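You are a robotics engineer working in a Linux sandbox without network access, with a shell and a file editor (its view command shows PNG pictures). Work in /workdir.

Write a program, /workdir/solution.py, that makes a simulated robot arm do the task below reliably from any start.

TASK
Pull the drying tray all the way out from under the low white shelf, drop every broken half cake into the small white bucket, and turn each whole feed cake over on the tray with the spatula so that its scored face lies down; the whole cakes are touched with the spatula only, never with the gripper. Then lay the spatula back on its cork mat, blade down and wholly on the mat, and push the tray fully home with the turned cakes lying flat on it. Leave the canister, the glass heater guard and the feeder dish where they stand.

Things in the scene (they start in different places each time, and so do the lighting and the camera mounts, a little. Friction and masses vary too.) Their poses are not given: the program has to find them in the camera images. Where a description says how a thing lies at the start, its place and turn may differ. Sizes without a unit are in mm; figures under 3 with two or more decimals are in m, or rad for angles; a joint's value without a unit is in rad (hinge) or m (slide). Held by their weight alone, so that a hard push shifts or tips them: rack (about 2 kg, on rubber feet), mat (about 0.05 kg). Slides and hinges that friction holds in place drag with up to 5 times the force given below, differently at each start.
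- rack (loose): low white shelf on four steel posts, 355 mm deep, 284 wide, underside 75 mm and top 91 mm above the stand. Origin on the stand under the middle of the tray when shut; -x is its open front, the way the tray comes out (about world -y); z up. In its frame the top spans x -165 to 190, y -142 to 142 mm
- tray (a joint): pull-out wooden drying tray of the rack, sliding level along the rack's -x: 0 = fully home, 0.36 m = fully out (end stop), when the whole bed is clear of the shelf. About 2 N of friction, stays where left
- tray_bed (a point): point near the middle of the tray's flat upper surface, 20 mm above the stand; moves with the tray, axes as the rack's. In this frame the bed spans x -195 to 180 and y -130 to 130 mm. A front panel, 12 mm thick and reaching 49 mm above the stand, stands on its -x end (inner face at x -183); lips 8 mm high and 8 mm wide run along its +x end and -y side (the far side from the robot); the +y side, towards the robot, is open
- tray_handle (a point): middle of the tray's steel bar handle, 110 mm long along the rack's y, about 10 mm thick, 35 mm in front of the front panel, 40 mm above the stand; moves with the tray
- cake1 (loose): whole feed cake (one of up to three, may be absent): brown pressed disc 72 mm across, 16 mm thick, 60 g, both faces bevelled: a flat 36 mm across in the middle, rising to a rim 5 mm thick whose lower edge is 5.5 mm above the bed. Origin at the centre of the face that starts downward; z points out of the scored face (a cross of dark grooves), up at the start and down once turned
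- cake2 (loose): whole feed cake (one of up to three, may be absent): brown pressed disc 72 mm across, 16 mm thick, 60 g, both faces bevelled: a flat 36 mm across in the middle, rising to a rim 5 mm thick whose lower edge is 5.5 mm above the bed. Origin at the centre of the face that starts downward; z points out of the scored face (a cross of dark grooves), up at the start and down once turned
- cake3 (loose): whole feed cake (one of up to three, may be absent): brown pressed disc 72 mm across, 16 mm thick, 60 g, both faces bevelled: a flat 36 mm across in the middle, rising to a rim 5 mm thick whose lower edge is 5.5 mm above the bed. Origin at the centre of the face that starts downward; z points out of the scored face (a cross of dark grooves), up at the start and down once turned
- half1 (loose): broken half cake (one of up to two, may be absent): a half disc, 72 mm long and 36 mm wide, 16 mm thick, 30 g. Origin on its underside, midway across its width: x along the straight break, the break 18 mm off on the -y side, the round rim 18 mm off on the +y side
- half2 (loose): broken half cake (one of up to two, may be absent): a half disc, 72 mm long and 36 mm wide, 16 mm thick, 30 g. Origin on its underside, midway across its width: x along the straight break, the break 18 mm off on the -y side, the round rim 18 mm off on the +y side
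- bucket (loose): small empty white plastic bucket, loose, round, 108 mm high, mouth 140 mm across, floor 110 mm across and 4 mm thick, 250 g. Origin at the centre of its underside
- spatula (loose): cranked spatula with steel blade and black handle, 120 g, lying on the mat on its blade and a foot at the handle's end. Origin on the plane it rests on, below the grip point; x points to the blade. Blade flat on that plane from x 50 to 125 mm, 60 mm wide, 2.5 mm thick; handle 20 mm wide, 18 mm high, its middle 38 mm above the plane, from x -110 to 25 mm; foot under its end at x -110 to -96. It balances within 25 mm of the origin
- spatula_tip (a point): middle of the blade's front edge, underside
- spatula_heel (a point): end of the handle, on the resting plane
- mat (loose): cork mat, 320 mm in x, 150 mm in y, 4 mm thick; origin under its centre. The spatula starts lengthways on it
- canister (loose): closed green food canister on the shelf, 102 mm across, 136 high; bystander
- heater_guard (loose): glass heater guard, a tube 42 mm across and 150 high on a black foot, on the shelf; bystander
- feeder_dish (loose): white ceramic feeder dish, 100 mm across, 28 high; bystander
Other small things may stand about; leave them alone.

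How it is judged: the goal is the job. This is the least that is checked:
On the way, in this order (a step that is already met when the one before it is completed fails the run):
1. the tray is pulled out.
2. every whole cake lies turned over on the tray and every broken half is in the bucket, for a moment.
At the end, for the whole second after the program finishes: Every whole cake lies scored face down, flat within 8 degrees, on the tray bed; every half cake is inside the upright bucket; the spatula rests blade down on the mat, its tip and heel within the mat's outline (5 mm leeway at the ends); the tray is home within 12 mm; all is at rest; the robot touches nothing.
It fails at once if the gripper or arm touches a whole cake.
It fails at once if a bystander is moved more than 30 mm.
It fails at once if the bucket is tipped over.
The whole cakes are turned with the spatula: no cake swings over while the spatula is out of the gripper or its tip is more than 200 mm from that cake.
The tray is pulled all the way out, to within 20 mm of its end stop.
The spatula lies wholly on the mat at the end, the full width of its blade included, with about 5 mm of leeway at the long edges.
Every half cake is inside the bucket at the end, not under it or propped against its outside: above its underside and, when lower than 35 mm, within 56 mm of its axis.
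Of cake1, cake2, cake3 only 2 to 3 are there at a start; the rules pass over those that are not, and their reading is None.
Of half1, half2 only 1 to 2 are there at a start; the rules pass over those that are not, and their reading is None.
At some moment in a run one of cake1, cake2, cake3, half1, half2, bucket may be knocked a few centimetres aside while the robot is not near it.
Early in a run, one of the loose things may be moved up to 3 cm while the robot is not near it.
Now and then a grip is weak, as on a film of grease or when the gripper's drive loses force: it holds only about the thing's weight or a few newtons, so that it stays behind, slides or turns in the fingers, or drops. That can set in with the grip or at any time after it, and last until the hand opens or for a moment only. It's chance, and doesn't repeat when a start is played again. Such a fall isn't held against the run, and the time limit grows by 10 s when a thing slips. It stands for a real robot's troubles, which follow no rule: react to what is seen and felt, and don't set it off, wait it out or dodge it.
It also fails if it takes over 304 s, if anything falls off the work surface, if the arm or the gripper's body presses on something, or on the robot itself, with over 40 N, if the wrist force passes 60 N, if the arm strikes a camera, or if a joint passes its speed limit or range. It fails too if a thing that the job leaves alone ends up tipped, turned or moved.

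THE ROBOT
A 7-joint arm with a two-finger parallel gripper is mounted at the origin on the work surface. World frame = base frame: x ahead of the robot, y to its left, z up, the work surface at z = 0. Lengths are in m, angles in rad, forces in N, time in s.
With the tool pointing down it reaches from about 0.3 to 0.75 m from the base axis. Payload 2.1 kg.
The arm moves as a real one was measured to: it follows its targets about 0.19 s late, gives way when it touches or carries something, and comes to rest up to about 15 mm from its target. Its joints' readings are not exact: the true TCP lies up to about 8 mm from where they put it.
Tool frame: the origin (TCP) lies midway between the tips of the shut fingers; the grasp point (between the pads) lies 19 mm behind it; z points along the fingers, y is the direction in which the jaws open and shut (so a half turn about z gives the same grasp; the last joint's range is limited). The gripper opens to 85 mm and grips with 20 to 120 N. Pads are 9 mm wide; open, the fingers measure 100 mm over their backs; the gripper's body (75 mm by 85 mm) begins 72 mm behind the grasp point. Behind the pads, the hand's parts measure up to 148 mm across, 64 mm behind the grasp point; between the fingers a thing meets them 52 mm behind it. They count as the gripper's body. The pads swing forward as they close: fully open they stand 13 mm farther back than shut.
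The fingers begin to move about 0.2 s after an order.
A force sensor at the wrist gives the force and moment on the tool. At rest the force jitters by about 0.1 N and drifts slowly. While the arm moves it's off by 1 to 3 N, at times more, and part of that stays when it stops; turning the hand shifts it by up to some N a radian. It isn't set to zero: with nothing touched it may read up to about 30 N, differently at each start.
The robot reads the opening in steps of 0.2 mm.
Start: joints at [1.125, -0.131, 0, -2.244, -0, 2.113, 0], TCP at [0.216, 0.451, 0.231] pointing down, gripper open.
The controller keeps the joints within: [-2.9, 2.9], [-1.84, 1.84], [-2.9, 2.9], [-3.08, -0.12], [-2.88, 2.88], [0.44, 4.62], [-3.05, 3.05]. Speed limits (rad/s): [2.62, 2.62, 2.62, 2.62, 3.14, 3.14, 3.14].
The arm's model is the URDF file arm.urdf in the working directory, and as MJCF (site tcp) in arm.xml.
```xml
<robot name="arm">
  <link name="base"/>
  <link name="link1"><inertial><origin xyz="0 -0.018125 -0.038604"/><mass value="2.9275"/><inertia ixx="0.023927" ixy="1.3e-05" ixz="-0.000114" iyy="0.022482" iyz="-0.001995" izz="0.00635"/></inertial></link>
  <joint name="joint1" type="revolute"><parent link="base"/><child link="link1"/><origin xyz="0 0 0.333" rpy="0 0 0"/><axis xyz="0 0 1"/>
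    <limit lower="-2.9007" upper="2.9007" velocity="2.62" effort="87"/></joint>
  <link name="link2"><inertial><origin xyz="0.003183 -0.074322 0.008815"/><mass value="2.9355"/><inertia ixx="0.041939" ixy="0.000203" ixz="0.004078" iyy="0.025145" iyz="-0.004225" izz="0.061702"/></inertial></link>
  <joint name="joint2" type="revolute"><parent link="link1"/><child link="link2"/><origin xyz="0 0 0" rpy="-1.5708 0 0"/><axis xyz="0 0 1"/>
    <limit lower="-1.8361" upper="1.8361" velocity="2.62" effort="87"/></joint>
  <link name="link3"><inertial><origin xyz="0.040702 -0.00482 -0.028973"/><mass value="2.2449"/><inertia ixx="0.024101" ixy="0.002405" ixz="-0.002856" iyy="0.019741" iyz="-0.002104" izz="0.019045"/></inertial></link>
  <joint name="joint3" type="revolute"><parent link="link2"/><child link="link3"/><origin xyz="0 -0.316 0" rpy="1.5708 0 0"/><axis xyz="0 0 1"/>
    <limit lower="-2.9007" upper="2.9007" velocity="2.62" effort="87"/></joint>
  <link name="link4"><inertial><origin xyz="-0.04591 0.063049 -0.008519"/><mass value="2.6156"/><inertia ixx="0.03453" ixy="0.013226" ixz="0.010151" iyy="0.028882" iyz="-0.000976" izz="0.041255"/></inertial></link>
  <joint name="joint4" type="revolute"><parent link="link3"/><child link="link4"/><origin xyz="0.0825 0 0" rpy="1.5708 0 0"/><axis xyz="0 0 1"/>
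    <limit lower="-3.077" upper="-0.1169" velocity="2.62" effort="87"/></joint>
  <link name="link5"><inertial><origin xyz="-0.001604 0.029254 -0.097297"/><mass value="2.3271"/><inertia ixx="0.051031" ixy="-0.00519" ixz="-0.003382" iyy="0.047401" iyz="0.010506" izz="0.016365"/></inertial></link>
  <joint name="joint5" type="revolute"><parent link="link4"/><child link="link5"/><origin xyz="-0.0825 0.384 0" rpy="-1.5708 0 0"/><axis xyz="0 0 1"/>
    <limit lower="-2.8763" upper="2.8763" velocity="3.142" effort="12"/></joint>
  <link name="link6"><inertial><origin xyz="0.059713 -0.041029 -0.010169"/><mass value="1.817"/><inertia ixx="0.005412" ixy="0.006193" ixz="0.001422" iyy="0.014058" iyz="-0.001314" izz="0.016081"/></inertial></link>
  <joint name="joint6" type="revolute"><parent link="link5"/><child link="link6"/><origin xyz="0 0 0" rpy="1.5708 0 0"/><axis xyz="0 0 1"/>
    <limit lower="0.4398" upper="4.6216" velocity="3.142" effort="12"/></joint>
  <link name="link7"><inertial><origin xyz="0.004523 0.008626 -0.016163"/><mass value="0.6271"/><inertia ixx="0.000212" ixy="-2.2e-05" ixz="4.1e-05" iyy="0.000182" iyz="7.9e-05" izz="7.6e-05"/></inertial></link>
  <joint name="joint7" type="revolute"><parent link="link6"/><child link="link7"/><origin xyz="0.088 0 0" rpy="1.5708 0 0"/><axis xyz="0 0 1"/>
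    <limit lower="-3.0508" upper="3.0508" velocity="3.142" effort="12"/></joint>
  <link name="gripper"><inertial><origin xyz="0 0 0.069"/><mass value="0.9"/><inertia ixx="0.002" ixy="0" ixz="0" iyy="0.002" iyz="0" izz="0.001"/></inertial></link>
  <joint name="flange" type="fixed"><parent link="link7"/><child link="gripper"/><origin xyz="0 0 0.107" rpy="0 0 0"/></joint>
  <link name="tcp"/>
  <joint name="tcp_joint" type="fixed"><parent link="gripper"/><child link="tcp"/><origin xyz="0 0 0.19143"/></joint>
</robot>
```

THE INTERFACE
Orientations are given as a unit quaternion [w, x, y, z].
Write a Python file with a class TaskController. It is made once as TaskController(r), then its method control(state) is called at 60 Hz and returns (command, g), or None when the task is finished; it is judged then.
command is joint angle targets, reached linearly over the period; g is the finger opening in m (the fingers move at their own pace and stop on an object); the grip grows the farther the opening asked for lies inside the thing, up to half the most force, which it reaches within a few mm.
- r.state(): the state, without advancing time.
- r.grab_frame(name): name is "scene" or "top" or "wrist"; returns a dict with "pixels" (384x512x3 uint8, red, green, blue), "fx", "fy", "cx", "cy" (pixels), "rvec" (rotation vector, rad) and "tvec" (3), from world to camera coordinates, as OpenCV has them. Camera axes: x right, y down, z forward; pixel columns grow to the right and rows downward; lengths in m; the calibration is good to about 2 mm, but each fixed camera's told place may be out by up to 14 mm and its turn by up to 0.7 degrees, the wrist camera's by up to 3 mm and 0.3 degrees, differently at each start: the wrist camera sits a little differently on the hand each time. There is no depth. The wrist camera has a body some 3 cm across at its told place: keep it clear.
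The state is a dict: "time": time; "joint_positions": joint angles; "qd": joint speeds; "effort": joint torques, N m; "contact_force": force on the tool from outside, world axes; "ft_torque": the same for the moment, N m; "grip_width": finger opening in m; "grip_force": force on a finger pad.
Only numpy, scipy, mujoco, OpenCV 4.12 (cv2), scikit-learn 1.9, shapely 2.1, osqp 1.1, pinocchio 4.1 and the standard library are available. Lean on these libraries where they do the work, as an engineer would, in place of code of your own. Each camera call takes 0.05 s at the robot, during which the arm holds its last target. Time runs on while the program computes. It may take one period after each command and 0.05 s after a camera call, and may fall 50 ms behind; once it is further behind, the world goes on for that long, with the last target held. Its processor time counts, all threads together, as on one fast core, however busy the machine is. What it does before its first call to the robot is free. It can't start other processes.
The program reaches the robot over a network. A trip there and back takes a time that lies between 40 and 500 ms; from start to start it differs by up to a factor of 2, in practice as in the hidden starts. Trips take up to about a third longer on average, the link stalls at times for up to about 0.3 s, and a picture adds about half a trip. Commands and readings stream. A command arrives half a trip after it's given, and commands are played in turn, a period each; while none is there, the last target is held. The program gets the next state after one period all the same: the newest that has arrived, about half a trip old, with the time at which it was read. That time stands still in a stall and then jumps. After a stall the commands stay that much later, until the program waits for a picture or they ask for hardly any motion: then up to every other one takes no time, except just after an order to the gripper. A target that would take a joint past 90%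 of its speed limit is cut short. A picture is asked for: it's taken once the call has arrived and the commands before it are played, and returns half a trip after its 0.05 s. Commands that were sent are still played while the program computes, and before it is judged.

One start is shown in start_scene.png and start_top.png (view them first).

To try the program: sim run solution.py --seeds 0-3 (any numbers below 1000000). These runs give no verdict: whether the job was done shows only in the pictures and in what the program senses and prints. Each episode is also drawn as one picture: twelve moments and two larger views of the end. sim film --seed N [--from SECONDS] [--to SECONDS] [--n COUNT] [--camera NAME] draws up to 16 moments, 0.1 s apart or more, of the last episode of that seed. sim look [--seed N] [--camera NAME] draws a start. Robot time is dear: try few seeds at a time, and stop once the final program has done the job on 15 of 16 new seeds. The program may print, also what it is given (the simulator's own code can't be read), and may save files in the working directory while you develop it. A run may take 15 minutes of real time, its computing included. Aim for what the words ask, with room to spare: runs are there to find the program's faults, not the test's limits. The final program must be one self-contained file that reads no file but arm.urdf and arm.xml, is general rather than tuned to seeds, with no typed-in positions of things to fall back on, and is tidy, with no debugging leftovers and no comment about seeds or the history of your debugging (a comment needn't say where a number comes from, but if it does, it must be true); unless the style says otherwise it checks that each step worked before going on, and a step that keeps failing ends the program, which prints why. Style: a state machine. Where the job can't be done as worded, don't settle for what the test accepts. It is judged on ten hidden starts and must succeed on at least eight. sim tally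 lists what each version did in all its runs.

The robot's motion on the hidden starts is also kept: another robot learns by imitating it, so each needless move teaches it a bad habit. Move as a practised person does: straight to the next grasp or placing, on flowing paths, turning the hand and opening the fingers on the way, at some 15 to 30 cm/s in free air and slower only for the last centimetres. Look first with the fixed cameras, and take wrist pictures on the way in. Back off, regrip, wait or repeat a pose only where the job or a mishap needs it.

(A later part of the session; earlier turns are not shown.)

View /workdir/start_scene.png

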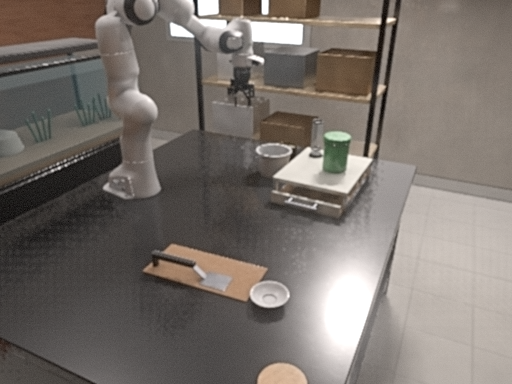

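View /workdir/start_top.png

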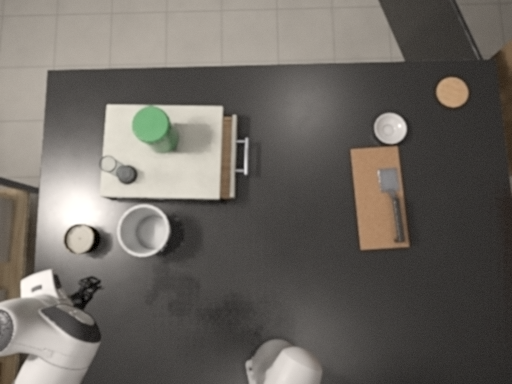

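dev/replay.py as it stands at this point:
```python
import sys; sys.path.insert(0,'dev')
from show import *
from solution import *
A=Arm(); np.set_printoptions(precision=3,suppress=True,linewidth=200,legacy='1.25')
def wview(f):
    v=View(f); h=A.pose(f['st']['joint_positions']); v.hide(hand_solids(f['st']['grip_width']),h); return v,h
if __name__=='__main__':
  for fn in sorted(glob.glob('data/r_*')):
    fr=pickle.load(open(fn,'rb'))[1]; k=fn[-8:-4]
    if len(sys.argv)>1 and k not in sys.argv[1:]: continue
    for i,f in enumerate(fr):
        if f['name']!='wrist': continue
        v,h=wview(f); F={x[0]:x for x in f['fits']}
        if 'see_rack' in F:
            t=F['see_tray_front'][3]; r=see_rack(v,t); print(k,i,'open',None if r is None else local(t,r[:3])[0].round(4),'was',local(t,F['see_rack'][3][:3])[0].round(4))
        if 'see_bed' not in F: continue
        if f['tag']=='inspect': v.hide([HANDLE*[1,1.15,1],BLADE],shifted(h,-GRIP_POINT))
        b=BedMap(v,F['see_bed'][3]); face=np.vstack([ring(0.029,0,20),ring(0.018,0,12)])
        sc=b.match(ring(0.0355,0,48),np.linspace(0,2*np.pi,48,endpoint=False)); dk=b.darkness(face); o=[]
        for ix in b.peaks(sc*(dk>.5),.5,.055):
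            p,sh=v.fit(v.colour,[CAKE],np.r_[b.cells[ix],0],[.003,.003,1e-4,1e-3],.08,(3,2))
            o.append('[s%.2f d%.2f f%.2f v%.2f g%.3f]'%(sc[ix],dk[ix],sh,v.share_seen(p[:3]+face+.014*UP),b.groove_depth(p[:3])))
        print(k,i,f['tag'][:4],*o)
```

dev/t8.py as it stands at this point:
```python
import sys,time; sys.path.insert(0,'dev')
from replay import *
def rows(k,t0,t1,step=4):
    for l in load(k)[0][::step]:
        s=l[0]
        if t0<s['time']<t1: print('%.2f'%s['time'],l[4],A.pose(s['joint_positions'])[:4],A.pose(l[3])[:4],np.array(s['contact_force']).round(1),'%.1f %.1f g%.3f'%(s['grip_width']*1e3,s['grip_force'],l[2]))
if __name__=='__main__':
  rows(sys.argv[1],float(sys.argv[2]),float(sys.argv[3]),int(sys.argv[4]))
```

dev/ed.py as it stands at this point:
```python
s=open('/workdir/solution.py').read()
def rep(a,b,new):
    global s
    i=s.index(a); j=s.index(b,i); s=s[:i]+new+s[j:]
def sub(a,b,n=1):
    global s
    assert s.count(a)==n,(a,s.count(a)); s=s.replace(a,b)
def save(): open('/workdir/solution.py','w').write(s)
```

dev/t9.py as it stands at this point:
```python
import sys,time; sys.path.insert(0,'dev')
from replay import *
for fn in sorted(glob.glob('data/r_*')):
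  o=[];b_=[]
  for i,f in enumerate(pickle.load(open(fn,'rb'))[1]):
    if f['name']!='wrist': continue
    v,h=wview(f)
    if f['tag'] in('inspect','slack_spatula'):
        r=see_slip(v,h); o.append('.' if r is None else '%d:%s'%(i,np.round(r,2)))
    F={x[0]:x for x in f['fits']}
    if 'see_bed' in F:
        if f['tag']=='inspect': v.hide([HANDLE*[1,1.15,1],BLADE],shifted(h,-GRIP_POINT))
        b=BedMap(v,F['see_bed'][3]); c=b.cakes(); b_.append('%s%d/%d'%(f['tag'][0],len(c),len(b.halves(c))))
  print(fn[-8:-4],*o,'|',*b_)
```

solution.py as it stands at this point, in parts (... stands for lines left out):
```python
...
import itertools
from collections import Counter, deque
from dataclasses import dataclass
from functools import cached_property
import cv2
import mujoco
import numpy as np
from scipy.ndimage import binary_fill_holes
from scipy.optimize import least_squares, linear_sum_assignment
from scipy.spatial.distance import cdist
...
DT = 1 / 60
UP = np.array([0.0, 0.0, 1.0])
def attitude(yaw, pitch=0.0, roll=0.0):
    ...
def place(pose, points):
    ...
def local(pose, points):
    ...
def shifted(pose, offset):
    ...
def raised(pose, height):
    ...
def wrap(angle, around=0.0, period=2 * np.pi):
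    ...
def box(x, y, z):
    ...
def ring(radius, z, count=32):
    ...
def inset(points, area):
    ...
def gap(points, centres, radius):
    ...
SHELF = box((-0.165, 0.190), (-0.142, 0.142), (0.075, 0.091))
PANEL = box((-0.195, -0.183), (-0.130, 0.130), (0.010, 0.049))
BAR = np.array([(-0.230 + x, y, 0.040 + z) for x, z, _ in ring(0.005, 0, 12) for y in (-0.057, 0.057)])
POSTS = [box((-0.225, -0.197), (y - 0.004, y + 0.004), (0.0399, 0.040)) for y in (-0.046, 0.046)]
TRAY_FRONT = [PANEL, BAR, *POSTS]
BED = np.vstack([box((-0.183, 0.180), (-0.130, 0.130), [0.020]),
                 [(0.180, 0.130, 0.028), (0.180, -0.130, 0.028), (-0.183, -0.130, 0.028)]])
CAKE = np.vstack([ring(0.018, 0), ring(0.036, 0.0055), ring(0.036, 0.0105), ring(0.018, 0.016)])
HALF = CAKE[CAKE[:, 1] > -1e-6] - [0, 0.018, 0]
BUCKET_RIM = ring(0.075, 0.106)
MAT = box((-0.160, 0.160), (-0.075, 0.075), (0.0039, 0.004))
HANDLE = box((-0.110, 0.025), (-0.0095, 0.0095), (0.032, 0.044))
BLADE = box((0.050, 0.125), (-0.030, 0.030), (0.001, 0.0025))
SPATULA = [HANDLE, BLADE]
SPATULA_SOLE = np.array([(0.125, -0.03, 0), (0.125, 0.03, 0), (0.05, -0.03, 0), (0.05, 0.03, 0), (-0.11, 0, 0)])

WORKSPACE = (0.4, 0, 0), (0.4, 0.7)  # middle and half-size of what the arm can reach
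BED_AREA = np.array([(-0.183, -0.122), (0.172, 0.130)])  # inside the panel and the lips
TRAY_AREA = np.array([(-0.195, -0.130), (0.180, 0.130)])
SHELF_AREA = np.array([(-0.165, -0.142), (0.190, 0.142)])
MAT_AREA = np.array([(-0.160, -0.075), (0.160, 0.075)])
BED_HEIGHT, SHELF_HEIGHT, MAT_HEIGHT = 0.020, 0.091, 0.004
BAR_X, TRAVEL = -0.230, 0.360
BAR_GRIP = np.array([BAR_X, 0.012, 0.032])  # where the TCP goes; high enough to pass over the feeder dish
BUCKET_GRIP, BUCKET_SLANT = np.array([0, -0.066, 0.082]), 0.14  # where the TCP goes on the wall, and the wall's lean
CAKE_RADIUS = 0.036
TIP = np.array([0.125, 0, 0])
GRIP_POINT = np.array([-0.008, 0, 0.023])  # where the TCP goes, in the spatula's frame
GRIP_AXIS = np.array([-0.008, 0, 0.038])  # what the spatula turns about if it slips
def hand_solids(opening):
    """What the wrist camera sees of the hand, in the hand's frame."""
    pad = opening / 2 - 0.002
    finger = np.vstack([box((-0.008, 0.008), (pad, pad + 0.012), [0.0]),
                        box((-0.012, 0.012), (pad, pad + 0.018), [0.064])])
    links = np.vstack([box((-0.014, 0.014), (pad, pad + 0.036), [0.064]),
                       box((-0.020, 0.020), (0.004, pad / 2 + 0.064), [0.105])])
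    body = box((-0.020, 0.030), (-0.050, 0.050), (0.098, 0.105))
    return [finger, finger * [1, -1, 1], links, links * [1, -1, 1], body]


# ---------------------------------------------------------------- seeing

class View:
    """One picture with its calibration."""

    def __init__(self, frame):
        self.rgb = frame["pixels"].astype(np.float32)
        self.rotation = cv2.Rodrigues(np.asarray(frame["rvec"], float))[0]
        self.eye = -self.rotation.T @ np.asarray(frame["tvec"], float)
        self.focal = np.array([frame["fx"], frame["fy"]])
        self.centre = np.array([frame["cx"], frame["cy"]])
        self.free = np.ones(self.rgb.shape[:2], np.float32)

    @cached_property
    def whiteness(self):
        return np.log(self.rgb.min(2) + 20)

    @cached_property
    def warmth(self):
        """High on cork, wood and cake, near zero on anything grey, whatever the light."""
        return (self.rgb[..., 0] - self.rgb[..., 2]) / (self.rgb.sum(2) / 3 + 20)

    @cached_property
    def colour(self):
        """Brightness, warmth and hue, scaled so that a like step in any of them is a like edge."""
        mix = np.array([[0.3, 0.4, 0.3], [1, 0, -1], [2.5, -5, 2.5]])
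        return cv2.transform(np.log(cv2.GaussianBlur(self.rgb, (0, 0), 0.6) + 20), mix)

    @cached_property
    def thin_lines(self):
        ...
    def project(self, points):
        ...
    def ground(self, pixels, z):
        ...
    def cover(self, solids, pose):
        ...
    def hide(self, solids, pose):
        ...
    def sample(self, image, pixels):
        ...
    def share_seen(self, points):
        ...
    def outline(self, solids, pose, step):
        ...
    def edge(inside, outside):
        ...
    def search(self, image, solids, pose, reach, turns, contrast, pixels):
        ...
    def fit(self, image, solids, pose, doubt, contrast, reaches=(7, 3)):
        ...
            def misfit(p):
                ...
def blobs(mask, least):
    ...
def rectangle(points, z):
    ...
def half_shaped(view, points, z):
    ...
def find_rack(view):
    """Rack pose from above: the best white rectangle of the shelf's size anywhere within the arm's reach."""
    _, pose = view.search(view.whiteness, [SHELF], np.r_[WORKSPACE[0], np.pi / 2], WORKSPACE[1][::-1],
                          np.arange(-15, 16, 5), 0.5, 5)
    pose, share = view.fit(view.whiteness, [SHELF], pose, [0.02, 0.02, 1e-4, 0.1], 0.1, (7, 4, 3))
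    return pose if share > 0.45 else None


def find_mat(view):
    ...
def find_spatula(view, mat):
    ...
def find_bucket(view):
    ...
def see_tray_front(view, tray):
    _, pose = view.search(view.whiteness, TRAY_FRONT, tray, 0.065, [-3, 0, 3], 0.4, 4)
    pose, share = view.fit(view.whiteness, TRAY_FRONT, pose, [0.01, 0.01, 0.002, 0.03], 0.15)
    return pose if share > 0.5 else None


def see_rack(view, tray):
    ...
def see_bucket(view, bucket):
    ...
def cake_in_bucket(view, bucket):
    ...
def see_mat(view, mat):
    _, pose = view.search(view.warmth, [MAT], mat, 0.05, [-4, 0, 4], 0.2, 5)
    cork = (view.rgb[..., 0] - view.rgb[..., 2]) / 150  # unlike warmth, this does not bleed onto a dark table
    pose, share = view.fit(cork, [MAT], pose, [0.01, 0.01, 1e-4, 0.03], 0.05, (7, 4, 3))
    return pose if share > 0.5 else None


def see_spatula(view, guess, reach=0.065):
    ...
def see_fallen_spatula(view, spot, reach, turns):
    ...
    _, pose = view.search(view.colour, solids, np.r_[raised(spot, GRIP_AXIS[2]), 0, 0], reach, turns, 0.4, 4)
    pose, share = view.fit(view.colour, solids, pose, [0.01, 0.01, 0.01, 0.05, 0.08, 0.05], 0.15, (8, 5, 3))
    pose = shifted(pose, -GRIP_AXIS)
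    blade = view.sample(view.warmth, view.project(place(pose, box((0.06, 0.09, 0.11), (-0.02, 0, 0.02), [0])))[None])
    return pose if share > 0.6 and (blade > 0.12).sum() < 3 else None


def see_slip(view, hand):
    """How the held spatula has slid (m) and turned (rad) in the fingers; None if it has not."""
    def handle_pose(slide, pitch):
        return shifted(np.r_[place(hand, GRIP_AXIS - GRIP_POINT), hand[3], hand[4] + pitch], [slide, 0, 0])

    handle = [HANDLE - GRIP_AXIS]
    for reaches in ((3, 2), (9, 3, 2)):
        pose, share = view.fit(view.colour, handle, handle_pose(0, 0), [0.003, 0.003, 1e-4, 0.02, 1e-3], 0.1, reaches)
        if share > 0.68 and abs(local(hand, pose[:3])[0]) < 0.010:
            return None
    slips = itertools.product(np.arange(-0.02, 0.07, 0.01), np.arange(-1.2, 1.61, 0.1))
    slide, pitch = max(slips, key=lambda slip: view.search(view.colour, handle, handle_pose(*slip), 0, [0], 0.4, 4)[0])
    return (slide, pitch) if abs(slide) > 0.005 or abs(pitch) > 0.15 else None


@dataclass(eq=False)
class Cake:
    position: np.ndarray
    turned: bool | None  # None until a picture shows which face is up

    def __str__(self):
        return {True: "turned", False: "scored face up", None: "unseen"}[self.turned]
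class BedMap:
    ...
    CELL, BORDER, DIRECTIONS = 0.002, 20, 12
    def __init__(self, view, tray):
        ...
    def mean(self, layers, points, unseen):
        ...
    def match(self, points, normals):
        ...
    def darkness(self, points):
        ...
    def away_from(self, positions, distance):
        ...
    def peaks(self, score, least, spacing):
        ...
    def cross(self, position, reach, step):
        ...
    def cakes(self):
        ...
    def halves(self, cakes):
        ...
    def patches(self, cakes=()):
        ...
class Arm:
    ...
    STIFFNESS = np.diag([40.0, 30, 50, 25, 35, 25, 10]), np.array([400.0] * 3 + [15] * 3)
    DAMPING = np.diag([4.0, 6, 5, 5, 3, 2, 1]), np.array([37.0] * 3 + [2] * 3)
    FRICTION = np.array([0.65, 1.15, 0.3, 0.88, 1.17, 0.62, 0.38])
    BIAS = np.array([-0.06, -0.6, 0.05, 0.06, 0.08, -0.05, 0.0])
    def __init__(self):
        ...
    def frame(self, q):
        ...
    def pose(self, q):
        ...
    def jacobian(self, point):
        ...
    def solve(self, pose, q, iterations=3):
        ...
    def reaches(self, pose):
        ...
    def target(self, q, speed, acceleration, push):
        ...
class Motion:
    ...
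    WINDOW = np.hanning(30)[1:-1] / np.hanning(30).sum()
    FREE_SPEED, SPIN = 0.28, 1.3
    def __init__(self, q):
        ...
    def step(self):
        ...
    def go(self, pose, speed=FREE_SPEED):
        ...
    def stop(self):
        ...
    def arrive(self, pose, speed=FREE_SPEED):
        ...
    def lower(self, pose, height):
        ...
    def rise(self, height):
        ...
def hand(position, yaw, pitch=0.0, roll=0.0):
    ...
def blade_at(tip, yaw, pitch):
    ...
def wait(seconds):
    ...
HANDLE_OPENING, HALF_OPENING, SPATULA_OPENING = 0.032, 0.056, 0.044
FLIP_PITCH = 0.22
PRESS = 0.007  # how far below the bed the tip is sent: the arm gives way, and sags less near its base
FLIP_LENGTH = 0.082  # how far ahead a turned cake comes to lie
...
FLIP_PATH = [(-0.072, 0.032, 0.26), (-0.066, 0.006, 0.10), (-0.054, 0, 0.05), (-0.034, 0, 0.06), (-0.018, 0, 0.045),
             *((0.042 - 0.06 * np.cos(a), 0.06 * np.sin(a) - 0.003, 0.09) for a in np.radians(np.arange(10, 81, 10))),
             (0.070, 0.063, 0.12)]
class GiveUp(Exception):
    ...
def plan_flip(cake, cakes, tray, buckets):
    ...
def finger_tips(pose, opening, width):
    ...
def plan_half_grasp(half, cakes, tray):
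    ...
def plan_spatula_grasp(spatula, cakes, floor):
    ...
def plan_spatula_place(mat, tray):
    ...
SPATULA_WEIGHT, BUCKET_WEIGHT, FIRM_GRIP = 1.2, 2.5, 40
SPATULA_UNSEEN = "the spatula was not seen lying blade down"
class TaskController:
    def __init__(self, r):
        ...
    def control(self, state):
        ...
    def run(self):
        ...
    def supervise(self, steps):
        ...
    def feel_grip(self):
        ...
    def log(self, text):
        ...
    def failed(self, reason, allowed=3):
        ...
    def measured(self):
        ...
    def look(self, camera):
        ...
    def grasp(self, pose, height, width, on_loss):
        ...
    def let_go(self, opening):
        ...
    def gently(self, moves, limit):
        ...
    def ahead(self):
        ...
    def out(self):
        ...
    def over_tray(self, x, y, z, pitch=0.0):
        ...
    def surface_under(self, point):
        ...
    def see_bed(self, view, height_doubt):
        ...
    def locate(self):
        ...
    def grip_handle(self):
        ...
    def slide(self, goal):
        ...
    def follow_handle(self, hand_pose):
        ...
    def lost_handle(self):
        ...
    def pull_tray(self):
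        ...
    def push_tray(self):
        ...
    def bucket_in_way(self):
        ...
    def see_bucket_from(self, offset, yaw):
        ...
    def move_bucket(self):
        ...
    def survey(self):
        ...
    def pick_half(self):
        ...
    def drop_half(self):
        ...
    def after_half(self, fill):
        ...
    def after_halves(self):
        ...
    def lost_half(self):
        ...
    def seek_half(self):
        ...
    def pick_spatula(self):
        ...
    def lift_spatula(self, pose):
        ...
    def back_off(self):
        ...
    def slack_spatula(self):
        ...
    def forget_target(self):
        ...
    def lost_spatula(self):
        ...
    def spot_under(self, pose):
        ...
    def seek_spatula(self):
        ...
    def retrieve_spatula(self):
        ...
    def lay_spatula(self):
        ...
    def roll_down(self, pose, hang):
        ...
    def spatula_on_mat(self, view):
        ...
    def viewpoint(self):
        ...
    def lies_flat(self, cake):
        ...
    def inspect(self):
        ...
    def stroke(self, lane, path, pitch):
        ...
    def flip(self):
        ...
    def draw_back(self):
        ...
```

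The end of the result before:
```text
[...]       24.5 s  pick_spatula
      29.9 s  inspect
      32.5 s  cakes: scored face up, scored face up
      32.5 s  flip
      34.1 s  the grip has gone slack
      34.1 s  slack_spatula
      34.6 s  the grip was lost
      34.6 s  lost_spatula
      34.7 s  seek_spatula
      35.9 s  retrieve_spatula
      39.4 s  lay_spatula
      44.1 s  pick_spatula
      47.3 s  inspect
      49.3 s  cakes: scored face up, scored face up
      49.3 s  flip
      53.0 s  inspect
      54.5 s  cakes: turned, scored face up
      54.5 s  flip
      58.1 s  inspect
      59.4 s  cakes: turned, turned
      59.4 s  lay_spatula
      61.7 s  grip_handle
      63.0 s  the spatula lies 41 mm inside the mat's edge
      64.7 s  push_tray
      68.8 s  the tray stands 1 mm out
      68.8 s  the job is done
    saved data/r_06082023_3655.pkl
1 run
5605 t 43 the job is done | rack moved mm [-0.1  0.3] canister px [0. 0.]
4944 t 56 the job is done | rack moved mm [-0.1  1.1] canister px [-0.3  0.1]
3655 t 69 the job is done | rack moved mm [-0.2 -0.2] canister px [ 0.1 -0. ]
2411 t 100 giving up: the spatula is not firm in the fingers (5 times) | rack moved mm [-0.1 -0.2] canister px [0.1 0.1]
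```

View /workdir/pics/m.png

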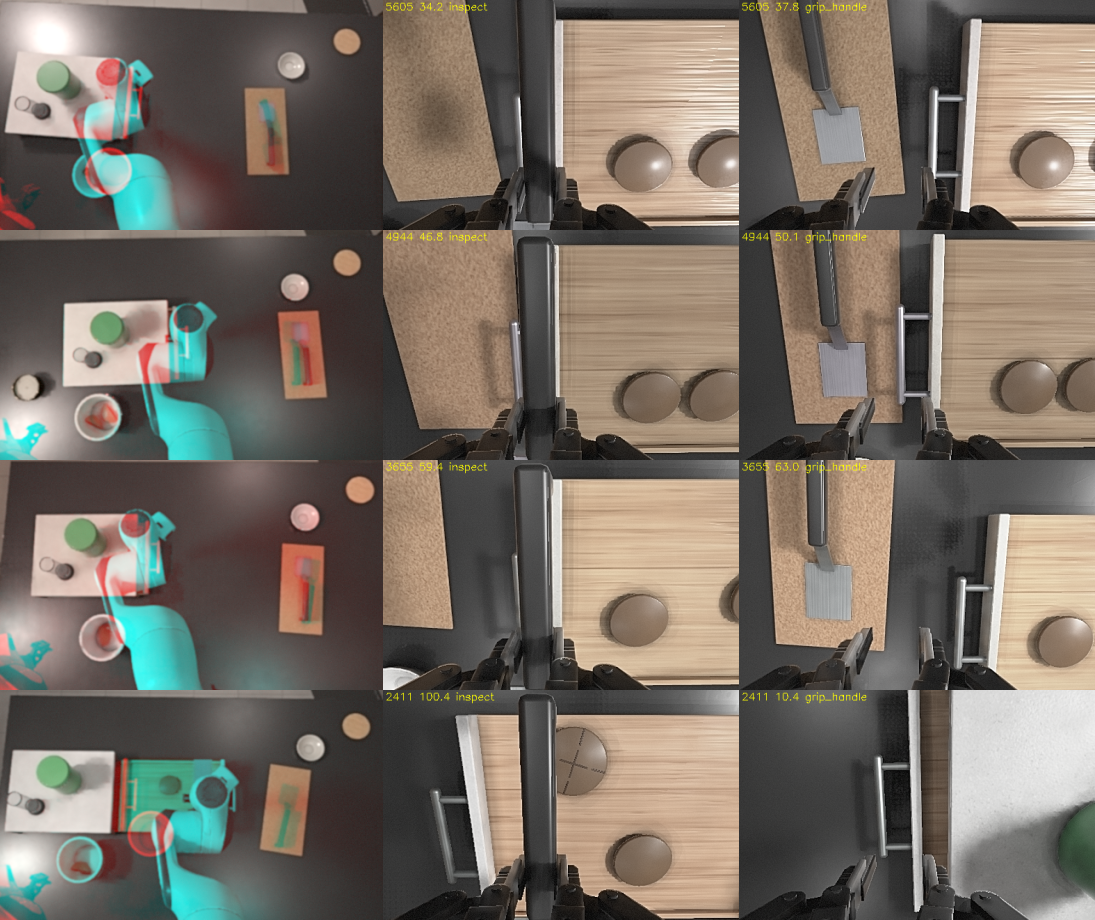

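```bash
cd /workdir && python - <<'E'
import sys,time; sys.path.insert(0,'dev')
from replay import *
log,fr,lines=load('2411'); ims=[]
for i,f in enumerate(fr):
    if f['tag'] in('inspect','slack_spatula','pick_spatula'):
        v,h=wview(f); ims.append(draw(f,i))
        print(i,f['tag'],f['st']['time'],f['st']['grip_force'],f['st']['grip_width'],see_slip(v,h) if f['tag']!='pick_spatula' else '',[(x[0],round(x[4],2),local(x[2],x[3][:3]) if x[0]=='see_slip' else x[3]) for x in f['fits'] if x[0] in('see_slip','see_spatula')])
        if f['tag']=='pick_spatula': print('    camera',local(h,v.eye), 'tray',f['mem']['tray'],'press',f['mem']['press'])
print([(local(f['mem']['tray'],c[0]),c[1]) for c in f['cakes']])
cv2.imwrite('pics/m.png',tile(ims[:12],4))
log,fr,lines=load('5605')
for f in fr: 
    if 'bucket' in f['mem']: print(f['tag'],f['mem']['bucket'],find_bucket(View(f)) if f['name']=='top' else '')
E
python dev/t8.py 2411 82.3 84.6 6; python dev/t8.py 2411 38.2 39 2;  sim film --seed 225 --n 12 --camera top
```

View /workdir/pics/m.png

```text
8 pick_spatula 26.5 0.0 0.044000000000000004  [('see_spatula', 0.83, array([ 0.476, -0.305,  0.007, -0.245]))]
    camera [-0.074  0.015  0.173] tray [0.555 0.107 0.004 1.591] press 0.007
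9 inspect 30.725 58.66902543268225 0.0176 (-0.02, -0.49999999999999933) [('see_slip', 0.51, array([ 0.001,  0.   , -0.   ])), ('see_slip', 0.46, array([ 0.006,  0.   , -0.001]))]
10 pick_spatula 35.9083 0.0 0.044000000000000004  [('see_spatula', 0.79, array([ 0.518, -0.315,  0.007, -0.141]))]
    camera [-0.072  0.015  0.174] tray [0.555 0.107 0.004 1.591] press 0.007
11 slack_spatula 39.3833 63.7575060519157 0.01716 None [('see_slip', 0.51, array([ 0.001,  0.001, -0.   ])), ('see_slip', 0.82, array([ 0.001,  0.004, -0.   ]))]
12 pick_spatula 43.6 0.0 0.044000000000000004  [('see_spatula', 0.82, array([ 0.503, -0.316,  0.004, -0.133]))]
    camera [-0.073  0.015  0.172] tray [0.555 0.107 0.004 1.591] press 0.007
13 inspect 47.8333 58.635040575868516 0.01782 (-0.02, -0.49999999999999933) [('see_slip', 0.53, array([-0.001,  0.   ,  0.   ])), ('see_slip', 0.53, array([-0.001,  0.   ,  0.   ]))]
14 pick_spatula 53.075 0.0 0.044000000000000004  [('see_spatula', 0.77, array([ 0.516, -0.315,  0.006, -0.14 ]))]
    camera [-0.072  0.015  0.174] tray [0.555 0.107 0.004 1.591] press 0.007
15 inspect 57.275 58.81417756801966 0.0176 (-0.01, -0.39999999999999925) [('see_slip', 0.52, array([ 0.002,  0.   , -0.   ])), ('see_slip', 0.56, array([ 0.005,  0.   , -0.001]))]
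16 pick_spatula 62.3667 0.0 0.044000000000000004  [('see_spatula', 0.82, array([ 0.508, -0.315,  0.007, -0.139]))]
    camera [-0.072  0.015  0.173] tray [0.555 0.107 0.004 1.591] press 0.007
17 inspect 66.7917 59.08306861583242 0.0176 (-0.02, -0.49999999999999933) [('see_slip', 0.5, array([ 0.001,  0.   , -0.   ])), ('see_slip', 0.53, array([ 0.004,  0.   , -0.001]))]
18 pick_spatula 72.075 0.0 0.044000000000000004  [('see_spatula', 0.82, array([ 0.519, -0.315,  0.007, -0.141]))]
    camera [-0.072  0.015  0.173] tray [0.555 0.107 0.004 1.591] press 0.007
19 inspect 76.4083 59.11036910571056 0.01738 None [('see_slip', 0.92, array([ 0.002, -0.   , -0.   ]))]
20 inspect 81.1917 59.014654034835985 0.01738 None [('see_slip', 0.61, array([ 0.002,  0.002, -0.   ])), ('see_slip', 0.96, array([ 0.005,  0.002, -0.001]))]
21 inspect 86.5333 58.96990692912368 0.01738 None [('see_slip', 0.67, array([ 0.001, -0.   , -0.   ])), ('see_slip', 0.94, array([ 0.001,  0.003, -0.   ]))]
22 inspect 92.875 58.72787427040748 0.01738 None [('see_slip', 0.74, array([-0.001,  0.002,  0.   ]))]
23 pick_spatula 96.425 0.0 0.044000000000000004  [('see_spatula', 0.79, array([ 0.498, -0.316,  0.004, -0.137]))]
    camera [-0.073  0.015  0.172] tray [0.548 0.11  0.004 1.584] press 0.006
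24 inspect 100.425 58.6936747385721 0.01782 (-0.02, -0.49999999999999933) [('see_slip', 0.5, array([-0.001,  0.   ,  0.   ])), ('see_slip', 0.53, array([ 0.002,  0.   , -0.   ]))]
[(array([ 0.002, -0.037,  0.02 ]), True), (array([-0.086,  0.082,  0.02 ]), False)]
grip_handle [0.325 0.282 0.    0.   ] 
pull_tray [0.319 0.273 0.004 0.   ] [0.325 0.282 0.    0.   ]
survey [0.319 0.273 0.004 0.   ] 
drop_half [0.319 0.273 0.004 0.   ] 
drop_half [0.312 0.316 0.004 0.   ] 
pick_spatula [0.312 0.316 0.004 0.   ] 
inspect [0.312 0.316 0.004 0.   ] 
inspect [0.312 0.316 0.004 0.   ] 
inspect [0.312 0.316 0.004 0.   ] 
grip_handle [0.312 0.316 0.004 0.   ] 
push_tray [0.312 0.316 0.004 0.   ] 
end [0.312 0.316 0.004 0.   ] [0.312 0.325 0.    0.   ]
82.31 flip [0.373 0.011 0.126 0.016] [0.311 0.018 0.115 0.014] [5.5 3.2 6.7] 17.4 59.0 g0.000
82.41 flip [0.348 0.013 0.121 0.016] [0.29  0.02  0.11  0.014] [6.3 3.1 6.7] 17.4 59.0 g0.000
82.51 flip [0.322 0.016 0.117 0.015] [0.277 0.021 0.103 0.014] [5.7 2.1 7.5] 17.4 59.0 g0.000
82.62 flip [0.297 0.019 0.111 0.015] [0.275 0.022 0.095 0.014] [5.2 3.8 5.6] 17.4 59.0 g0.000
82.70 flip [0.283 0.02  0.107 0.015] [0.277 0.022 0.087 0.014] [4.5 2.6 6.5] 17.4 59.0 g0.000
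82.78 flip [0.275 0.021 0.103 0.014] [0.28  0.022 0.081 0.014] [4.6 2.1 6.4] 17.4 59.0 g0.000
82.88 flip [0.273 0.021 0.095 0.014] [0.284 0.022 0.078 0.014] [5.3 2.5 6.9] 17.4 59.0 g0.000
83.00 flip [0.277 0.021 0.086 0.014] [0.289 0.022 0.076 0.014] [5.9 2.9 6. ] 17.4 59.0 g0.000
83.11 flip [0.281 0.021 0.081 0.014] [0.294 0.022 0.074 0.014] [6.2 2.  6.3] 17.4 59.0 g0.000
83.22 flip [0.285 0.021 0.078 0.013] [0.299 0.022 0.072 0.014] [5.9 2.6 6.2] 17.4 59.0 g0.000
83.29 flip [0.289 0.022 0.076 0.013] [0.305 0.022 0.071 0.014] [6.  2.3 6.4] 17.4 59.0 g0.000
83.41 flip [0.296 0.022 0.074 0.013] [0.31  0.022 0.07  0.014] [6.4 2.4 6.7] 17.4 59.0 g0.000
83.51 flip [0.298 0.022 0.072 0.013] [0.315 0.022 0.07  0.014] [3.3 1.9 6.9] 17.4 59.0 g0.000
83.61 flip [0.299 0.022 0.07  0.012] [0.319 0.022 0.07  0.014] [1.8 2.1 7.9] 17.4 59.1 g0.000
83.71 flip [0.301 0.022 0.068 0.011] [0.323 0.022 0.071 0.014] [0.  1.9 8. ] 17.4 59.0 g0.000
83.81 flip [0.302 0.022 0.066 0.011] [0.325 0.022 0.076 0.014] [0.4 1.8 7.3] 17.4 58.9 g0.000
83.92 flip [0.303 0.022 0.066 0.011] [0.327 0.023 0.084 0.014] [-0.4  2.   7. ] 17.4 59.0 g0.000
84.01 flip [0.304 0.022 0.069 0.01 ] [0.329 0.023 0.092 0.014] [0.1 2.  6.7] 17.4 58.9 g0.000
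84.09 flip [0.305 0.022 0.073 0.01 ] [0.327 0.022 0.096 0.014] [0.2 2.  6.2] 17.4 58.9 g0.000
84.21 flip [0.306 0.022 0.082 0.01 ] [0.321 0.022 0.094 0.014] [-1.6  1.3  8.2] 17.4 59.0 g0.000
84.32 flip [0.306 0.022 0.089 0.01 ] [0.311 0.022 0.089 0.014] [1.9 2.4 5.9] 17.4 58.8 g0.000
84.42 flip [0.31  0.022 0.093 0.01 ] [0.301 0.022 0.083 0.014] [6.4 2.7 7.2] 17.4 59.0 g0.000
84.52 flip [0.312 0.022 0.092 0.01 ] [0.291 0.022 0.077 0.014] [7.5 2.  7.1] 17.4 59.0 g0.000
38.23 inspect [ 0.511 -0.313  0.059 -0.142] [ 0.511 -0.294  0.1   -0.133] [5.8 2.  6.1] 17.6 58.9 g0.000
38.25 inspect [ 0.511 -0.313  0.064 -0.142] [ 0.511 -0.287  0.102 -0.13 ] [5.8 2.6 6.2] 17.6 58.9 g0.000
38.29 inspect [ 0.511 -0.313  0.072 -0.142] [ 0.511 -0.279  0.104 -0.126] [5.1 1.2 6.7] 17.6 58.9 g0.000
38.33 inspect [ 0.511 -0.313  0.078 -0.141] [ 0.511 -0.27   0.106 -0.123] [5.  1.1 7.6] 17.6 58.9 g0.000
38.36 inspect [ 0.511 -0.311  0.084 -0.139] [ 0.512 -0.261  0.107 -0.119] [5.5 0.9 6.7] 17.6 58.9 g0.000
38.40 inspect [ 0.512 -0.309  0.091 -0.137] [ 0.512 -0.252  0.108 -0.115] [5.4 0.4 7.3] 17.6 58.9 g0.000
38.42 inspect [ 0.512 -0.307  0.093 -0.136] [ 0.512 -0.243  0.11  -0.112] [5.7 0.2 7.6] 17.6 58.9 g0.000
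38.45 inspect [ 0.512 -0.302  0.097 -0.133] [ 0.512 -0.234  0.111 -0.108] [ 5.6 -0.4  7.8] 17.6 58.9 g0.000
38.48 inspect [ 0.512 -0.298  0.099 -0.131] [ 0.513 -0.225  0.112 -0.104] [ 6.3 -0.4  8.3] 17.6 58.9 g0.000
38.51 inspect [ 0.513 -0.291  0.102 -0.128] [ 0.513 -0.216  0.113 -0.1  ] [ 6.2 -0.5  7.6] 17.6 58.9 g0.000
38.56 inspect [ 0.513 -0.278  0.104 -0.122] [ 0.513 -0.207  0.115 -0.096] [5.2 0.9 8.6] 17.6 58.6 g0.000
38.59 inspect [ 0.513 -0.269  0.106 -0.118] [ 0.513 -0.197  0.116 -0.093] [6.3 1.6 7.8] 17.6 58.0 g0.000
38.63 slack_spatula [ 0.514 -0.257  0.107 -0.113] [ 0.514 -0.188  0.117 -0.089] [5.8 2.3 7.8] 19.4 16.6 g0.000
38.66 slack_spatula [ 0.515 -0.25   0.108 -0.109] [ 0.514 -0.179  0.119 -0.085] [4.8 2.2 7. ] 17.2 63.9 g0.000
38.69 slack_spatula [ 0.515 -0.24   0.109 -0.105] [ 0.514 -0.171  0.12  -0.082] [6.6 2.5 6.8] 17.2 63.7 g0.000
38.73 slack_spatula [ 0.516 -0.228  0.111 -0.1  ] [ 0.514 -0.163  0.122 -0.078] [5.9 1.8 7.1] 17.2 63.7 g0.000
38.77 slack_spatula [ 0.516 -0.219  0.112 -0.096] [ 0.514 -0.155  0.123 -0.075] [6.3 2.8 6. ] 17.2 63.7 g0.000
38.80 slack_spatula [ 0.517 -0.21   0.113 -0.092] [ 0.515 -0.149  0.125 -0.073] [6.6 1.7 6.2] 17.2 63.7 g0.000
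38.82 slack_spatula [ 0.517 -0.205  0.113 -0.09 ] [ 0.515 -0.144  0.126 -0.071] [5.8 1.6 6.1] 17.2 63.7 g0.000
38.85 slack_spatula [ 0.517 -0.196  0.115 -0.086] [ 0.515 -0.141  0.127 -0.069] [5.8 0.8 6.3] 17.2 63.8 g0.000
38.90 slack_spatula [ 0.517 -0.182  0.117 -0.081] [ 0.515 -0.138  0.128 -0.068] [5.6 1.7 6.2] 17.2 63.8 g0.000
38.92 slack_spatula [ 0.517 -0.176  0.118 -0.078] [ 0.515 -0.137  0.129 -0.068] [6.  2.5 6.6] 17.2 63.8 g0.000
38.96 slack_spatula [ 0.517 -0.167  0.119 -0.075] [ 0.515 -0.136  0.13  -0.067] [5.5 3.5 6.8] 17.2 63.8 g0.000
picture: /workdir/pics/part_4_225.png
```

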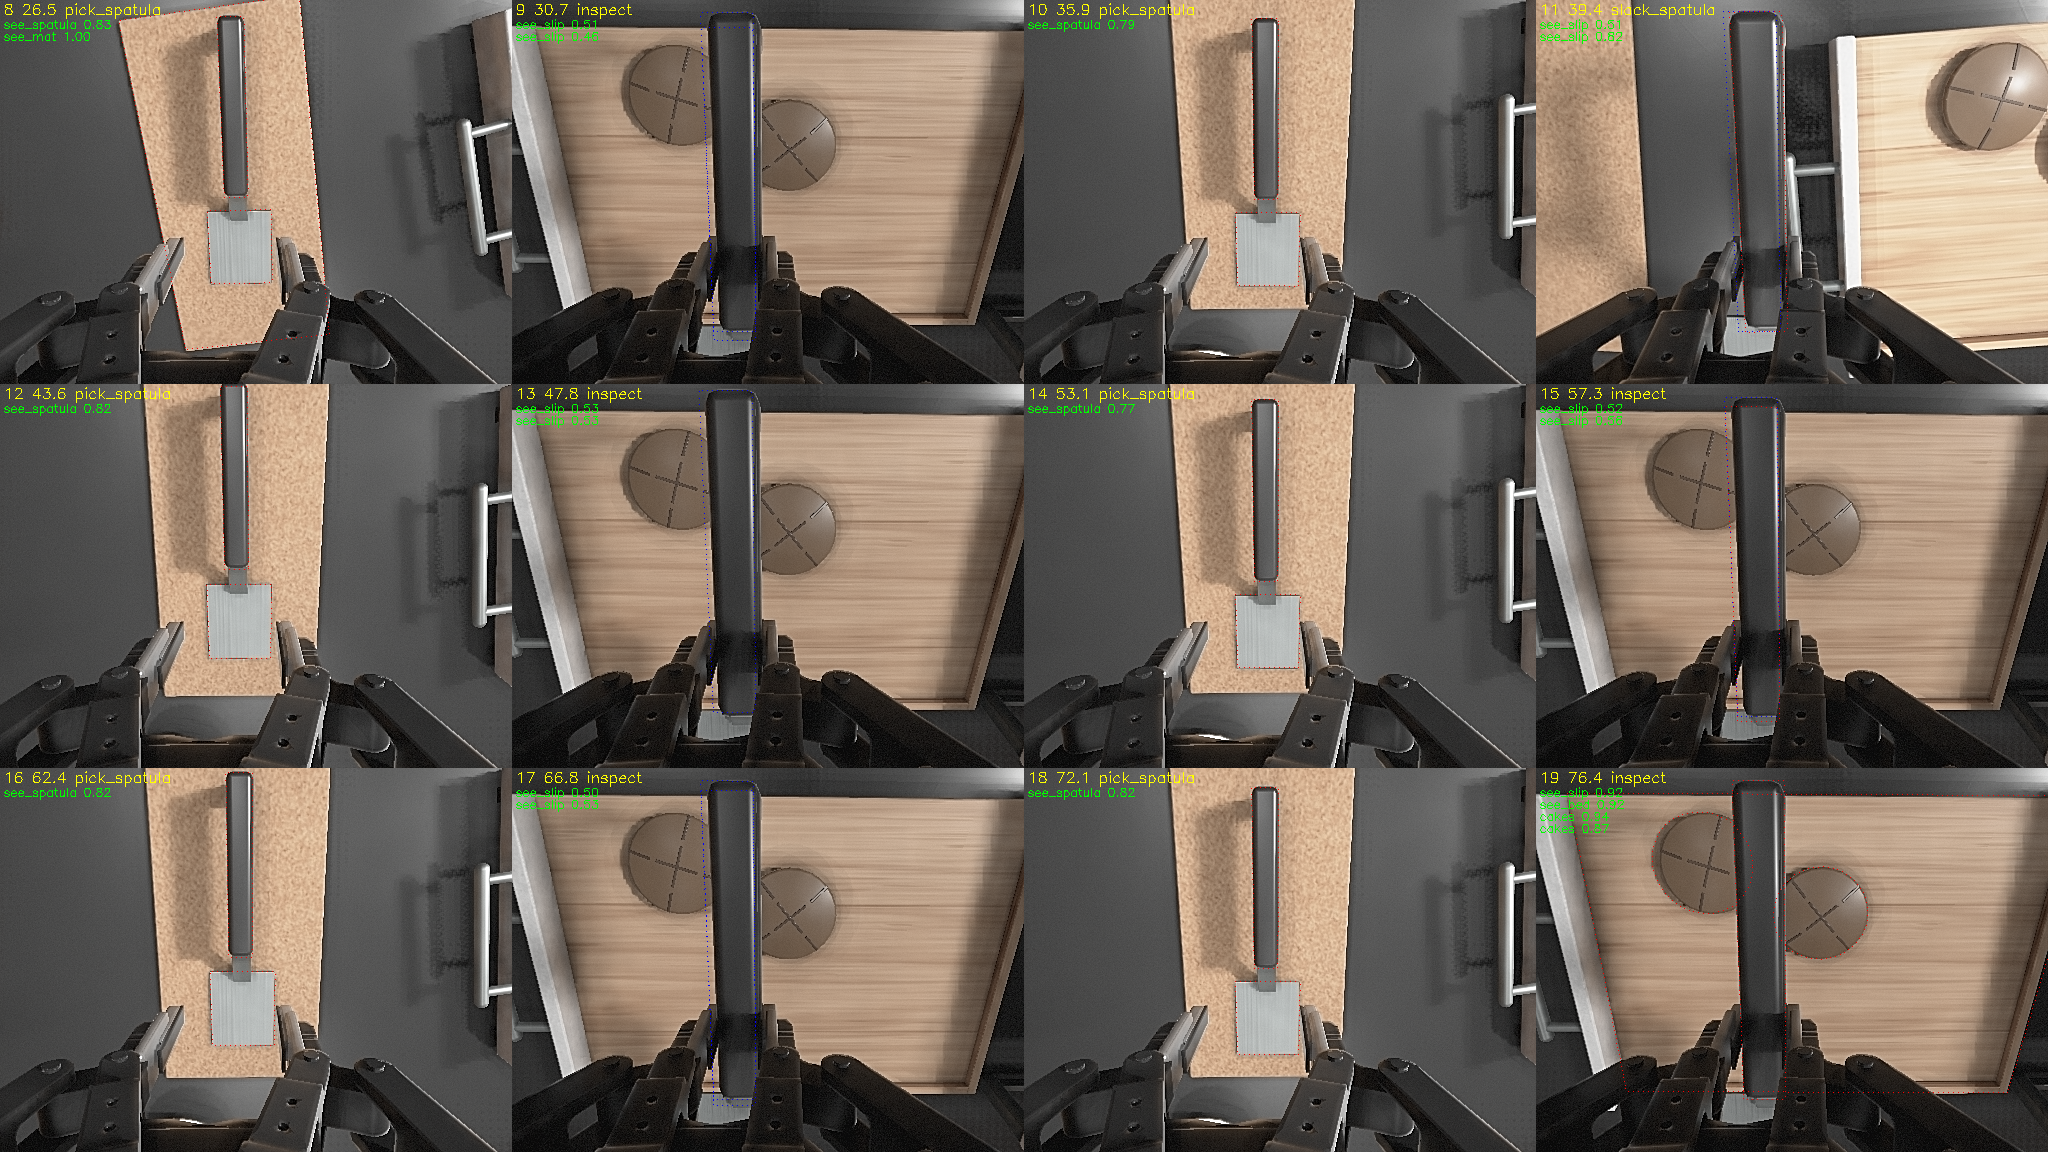

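```bash
cd /workdir && python - <<'E'
import sys; sys.path.insert(0,'dev')
from ed import *
sub('''    @cached_property
    def colour(self):''','''    @cached_property
    def redness(self):
        """Like warmth, but it varies with the light and does not bleed onto dark things."""
        return (self.rgb[..., 0] - self.rgb[..., 2]) / 150

    @cached_property
    def colour(self):''')
rep("    cork = (view.rgb[..., 0]","    return pose if share","    pose, share = view.fit(view.redness, [MAT], pose, [0.01, 0.01, 1e-4, 0.03], 0.05, (7, 4, 3))\n")
rep("def see_slip","@dataclass",'''def see_slip(view, hand):
    """How the held spatula has slid (m) and turned (rad) in the fingers; None unless it plainly has."""
    greyness = -view.redness

    def score(slip):
        axis = np.r_[place(hand, GRIP_AXIS - GRIP_POINT), hand[3], hand[4] + slip[1]]
        pose = shifted(axis, [slip[0], 0, 0])
        return view.search(greyness, [HANDLE - GRIP_AXIS, FOOT - GRIP_AXIS], pose, (0, 0.006), [0], 0.15, 3)[0]

    in_place = max(score((slide, pitch)) for slide in (-0.005, 0, 0.005) for pitch in (-0.08, 0, 0.08))
    slips = list(itertools.product(np.arange(-0.02, 0.07, 0.02), np.arange(-1.2, 1.61, 0.1)))
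    scores = [score(slip) for slip in slips]
    see_slip.dbg = (in_place, max(scores), slips[np.argmax(scores)])
    return slips[np.argmax(scores)] if max(scores) > in_place + 0.1 else None


''')
sub("SPATULA = [HANDLE","FOOT = box((-0.110, -0.096), (-0.009, 0.009), (0.001, 0.029))\nSPATULA = [HANDLE")
save()
E
cat > dev/t9.py <<'E'
import sys,time; sys.path.insert(0,'dev')
from replay import *
N=[];tt=[]
for fn in sorted(glob.glob('data/r_*')):
  for i,f in enumerate(pickle.load(open(fn,'rb'))[1]):
    if f['tag'] in('inspect','slack_spatula'):
        v,h=wview(f); t=time.process_time(); r=see_slip(v,h); tt.append(time.process_time()-t); a,b,s=see_slip.dbg
        if b-a>.03 or a<.12: print(fn[-13:-4],i,'%.2f %.2f'%(a,b),np.round(s,2),f['st']['grip_width'])
        else: N.append((a,b-a))
print(np.percentile(N,[0,5,25,50,100],axis=0),np.mean(tt))
E
python dev/t9.py; python - <<'E'
import sys; sys.path.insert(0,'dev')
from replay import *
P=[]
for fn in sorted(glob.glob('data/r_*')):
    f=[f for f in pickle.load(open(fn,'rb'))[1] if f['tag']=='drop_half']
    if f: P+=[local(f[0]['mem']['tray'],c[0])[:2] for c in f[0]['cakes']]
print(np.percentile(P,[0,10,50,90,100],axis=0))
E
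```

```text
4018_5564 13 0.23 0.33 [-0.02 -0.9 ] 0.0176
4044_3283 22 0.10 0.22 [0.  1.1] 0.01782
4322_5542 10 0.32 0.37 [-0.02 -0.7 ] 0.01738
4338_3283 13 0.27 0.34 [-0.02 -0.7 ] 0.01782
4344_6950 13 0.28 0.34 [-0.02 -0.9 ] 0.0176
4737_4825 9 0.05 0.10 [-0.02 -1.1 ] 0.0
5609_6905 7 0.18 0.28 [-0.02 -0.7 ] 0.0176
5609_6905 11 0.24 0.33 [-0.02 -0.9 ] 0.0176
5654_6935 9 0.24 0.32 [0.  0.3] 0.01694
5654_6935 13 0.24 0.32 [-0.02 -0.7 ] 0.0176
5654_6935 17 0.21 0.33 [-0.02 -0.7 ] 0.0176
5654_6935 19 0.23 0.33 [-0.02 -0.7 ] 0.01738
5654_6935 21 0.06 0.19 [0.02 1.2 ] 0.0176
5718_4825 15 0.05 0.10 [-0.02 -1.1 ] 0.0
5718_4825 22 0.23 0.33 [-0.02 -0.9 ] 0.01738
0144_6935 11 0.25 0.33 [-0.02 -0.9 ] 0.01738
0150_6235 12 0.24 0.30 [-0.02 -1.2 ] 0.0176
0241_5590 13 0.24 0.34 [-0.02 -0.9 ] 0.0176
0241_5590 14 0.24 0.34 [-0.02 -0.7 ] 0.01738
1001_6939 9 0.26 0.34 [-0.02 -0.9 ] 0.0176
1022_4757 13 0.20 0.33 [-0.02 -0.9 ] 0.0176
1059_3655 11 0.07 0.23 [0.02 1.  ] 0.01716
1942_5605 9 0.25 0.33 [-0.02 -0.7 ] 0.0176
2005_4944 13 0.30 0.35 [0.02 0.8 ] 0.0176
2023_3655 16 0.25 0.34 [-0.02 -0.9 ] 0.0176
2113_2411 11 0.07 0.14 [-0.02 -0.6 ] 0.01716
2113_2411 21 0.29 0.34 [-0.02 -0.7 ] 0.01738
2113_2411 22 0.24 0.33 [-0.02 -0.7 ] 0.01738
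[[ 0.341 -0.03 ]
 [ 0.432 -0.018]
 [ 0.452 -0.01 ]
 [ 0.466 -0.005]
 [ 0.56   0.02 ]] 0.051506871775862065
[[-0.101  0.027]
 [-0.095  0.038]
 [ 0.003  0.052]
 [ 0.097  0.058]
 [ 0.114  0.075]]
```

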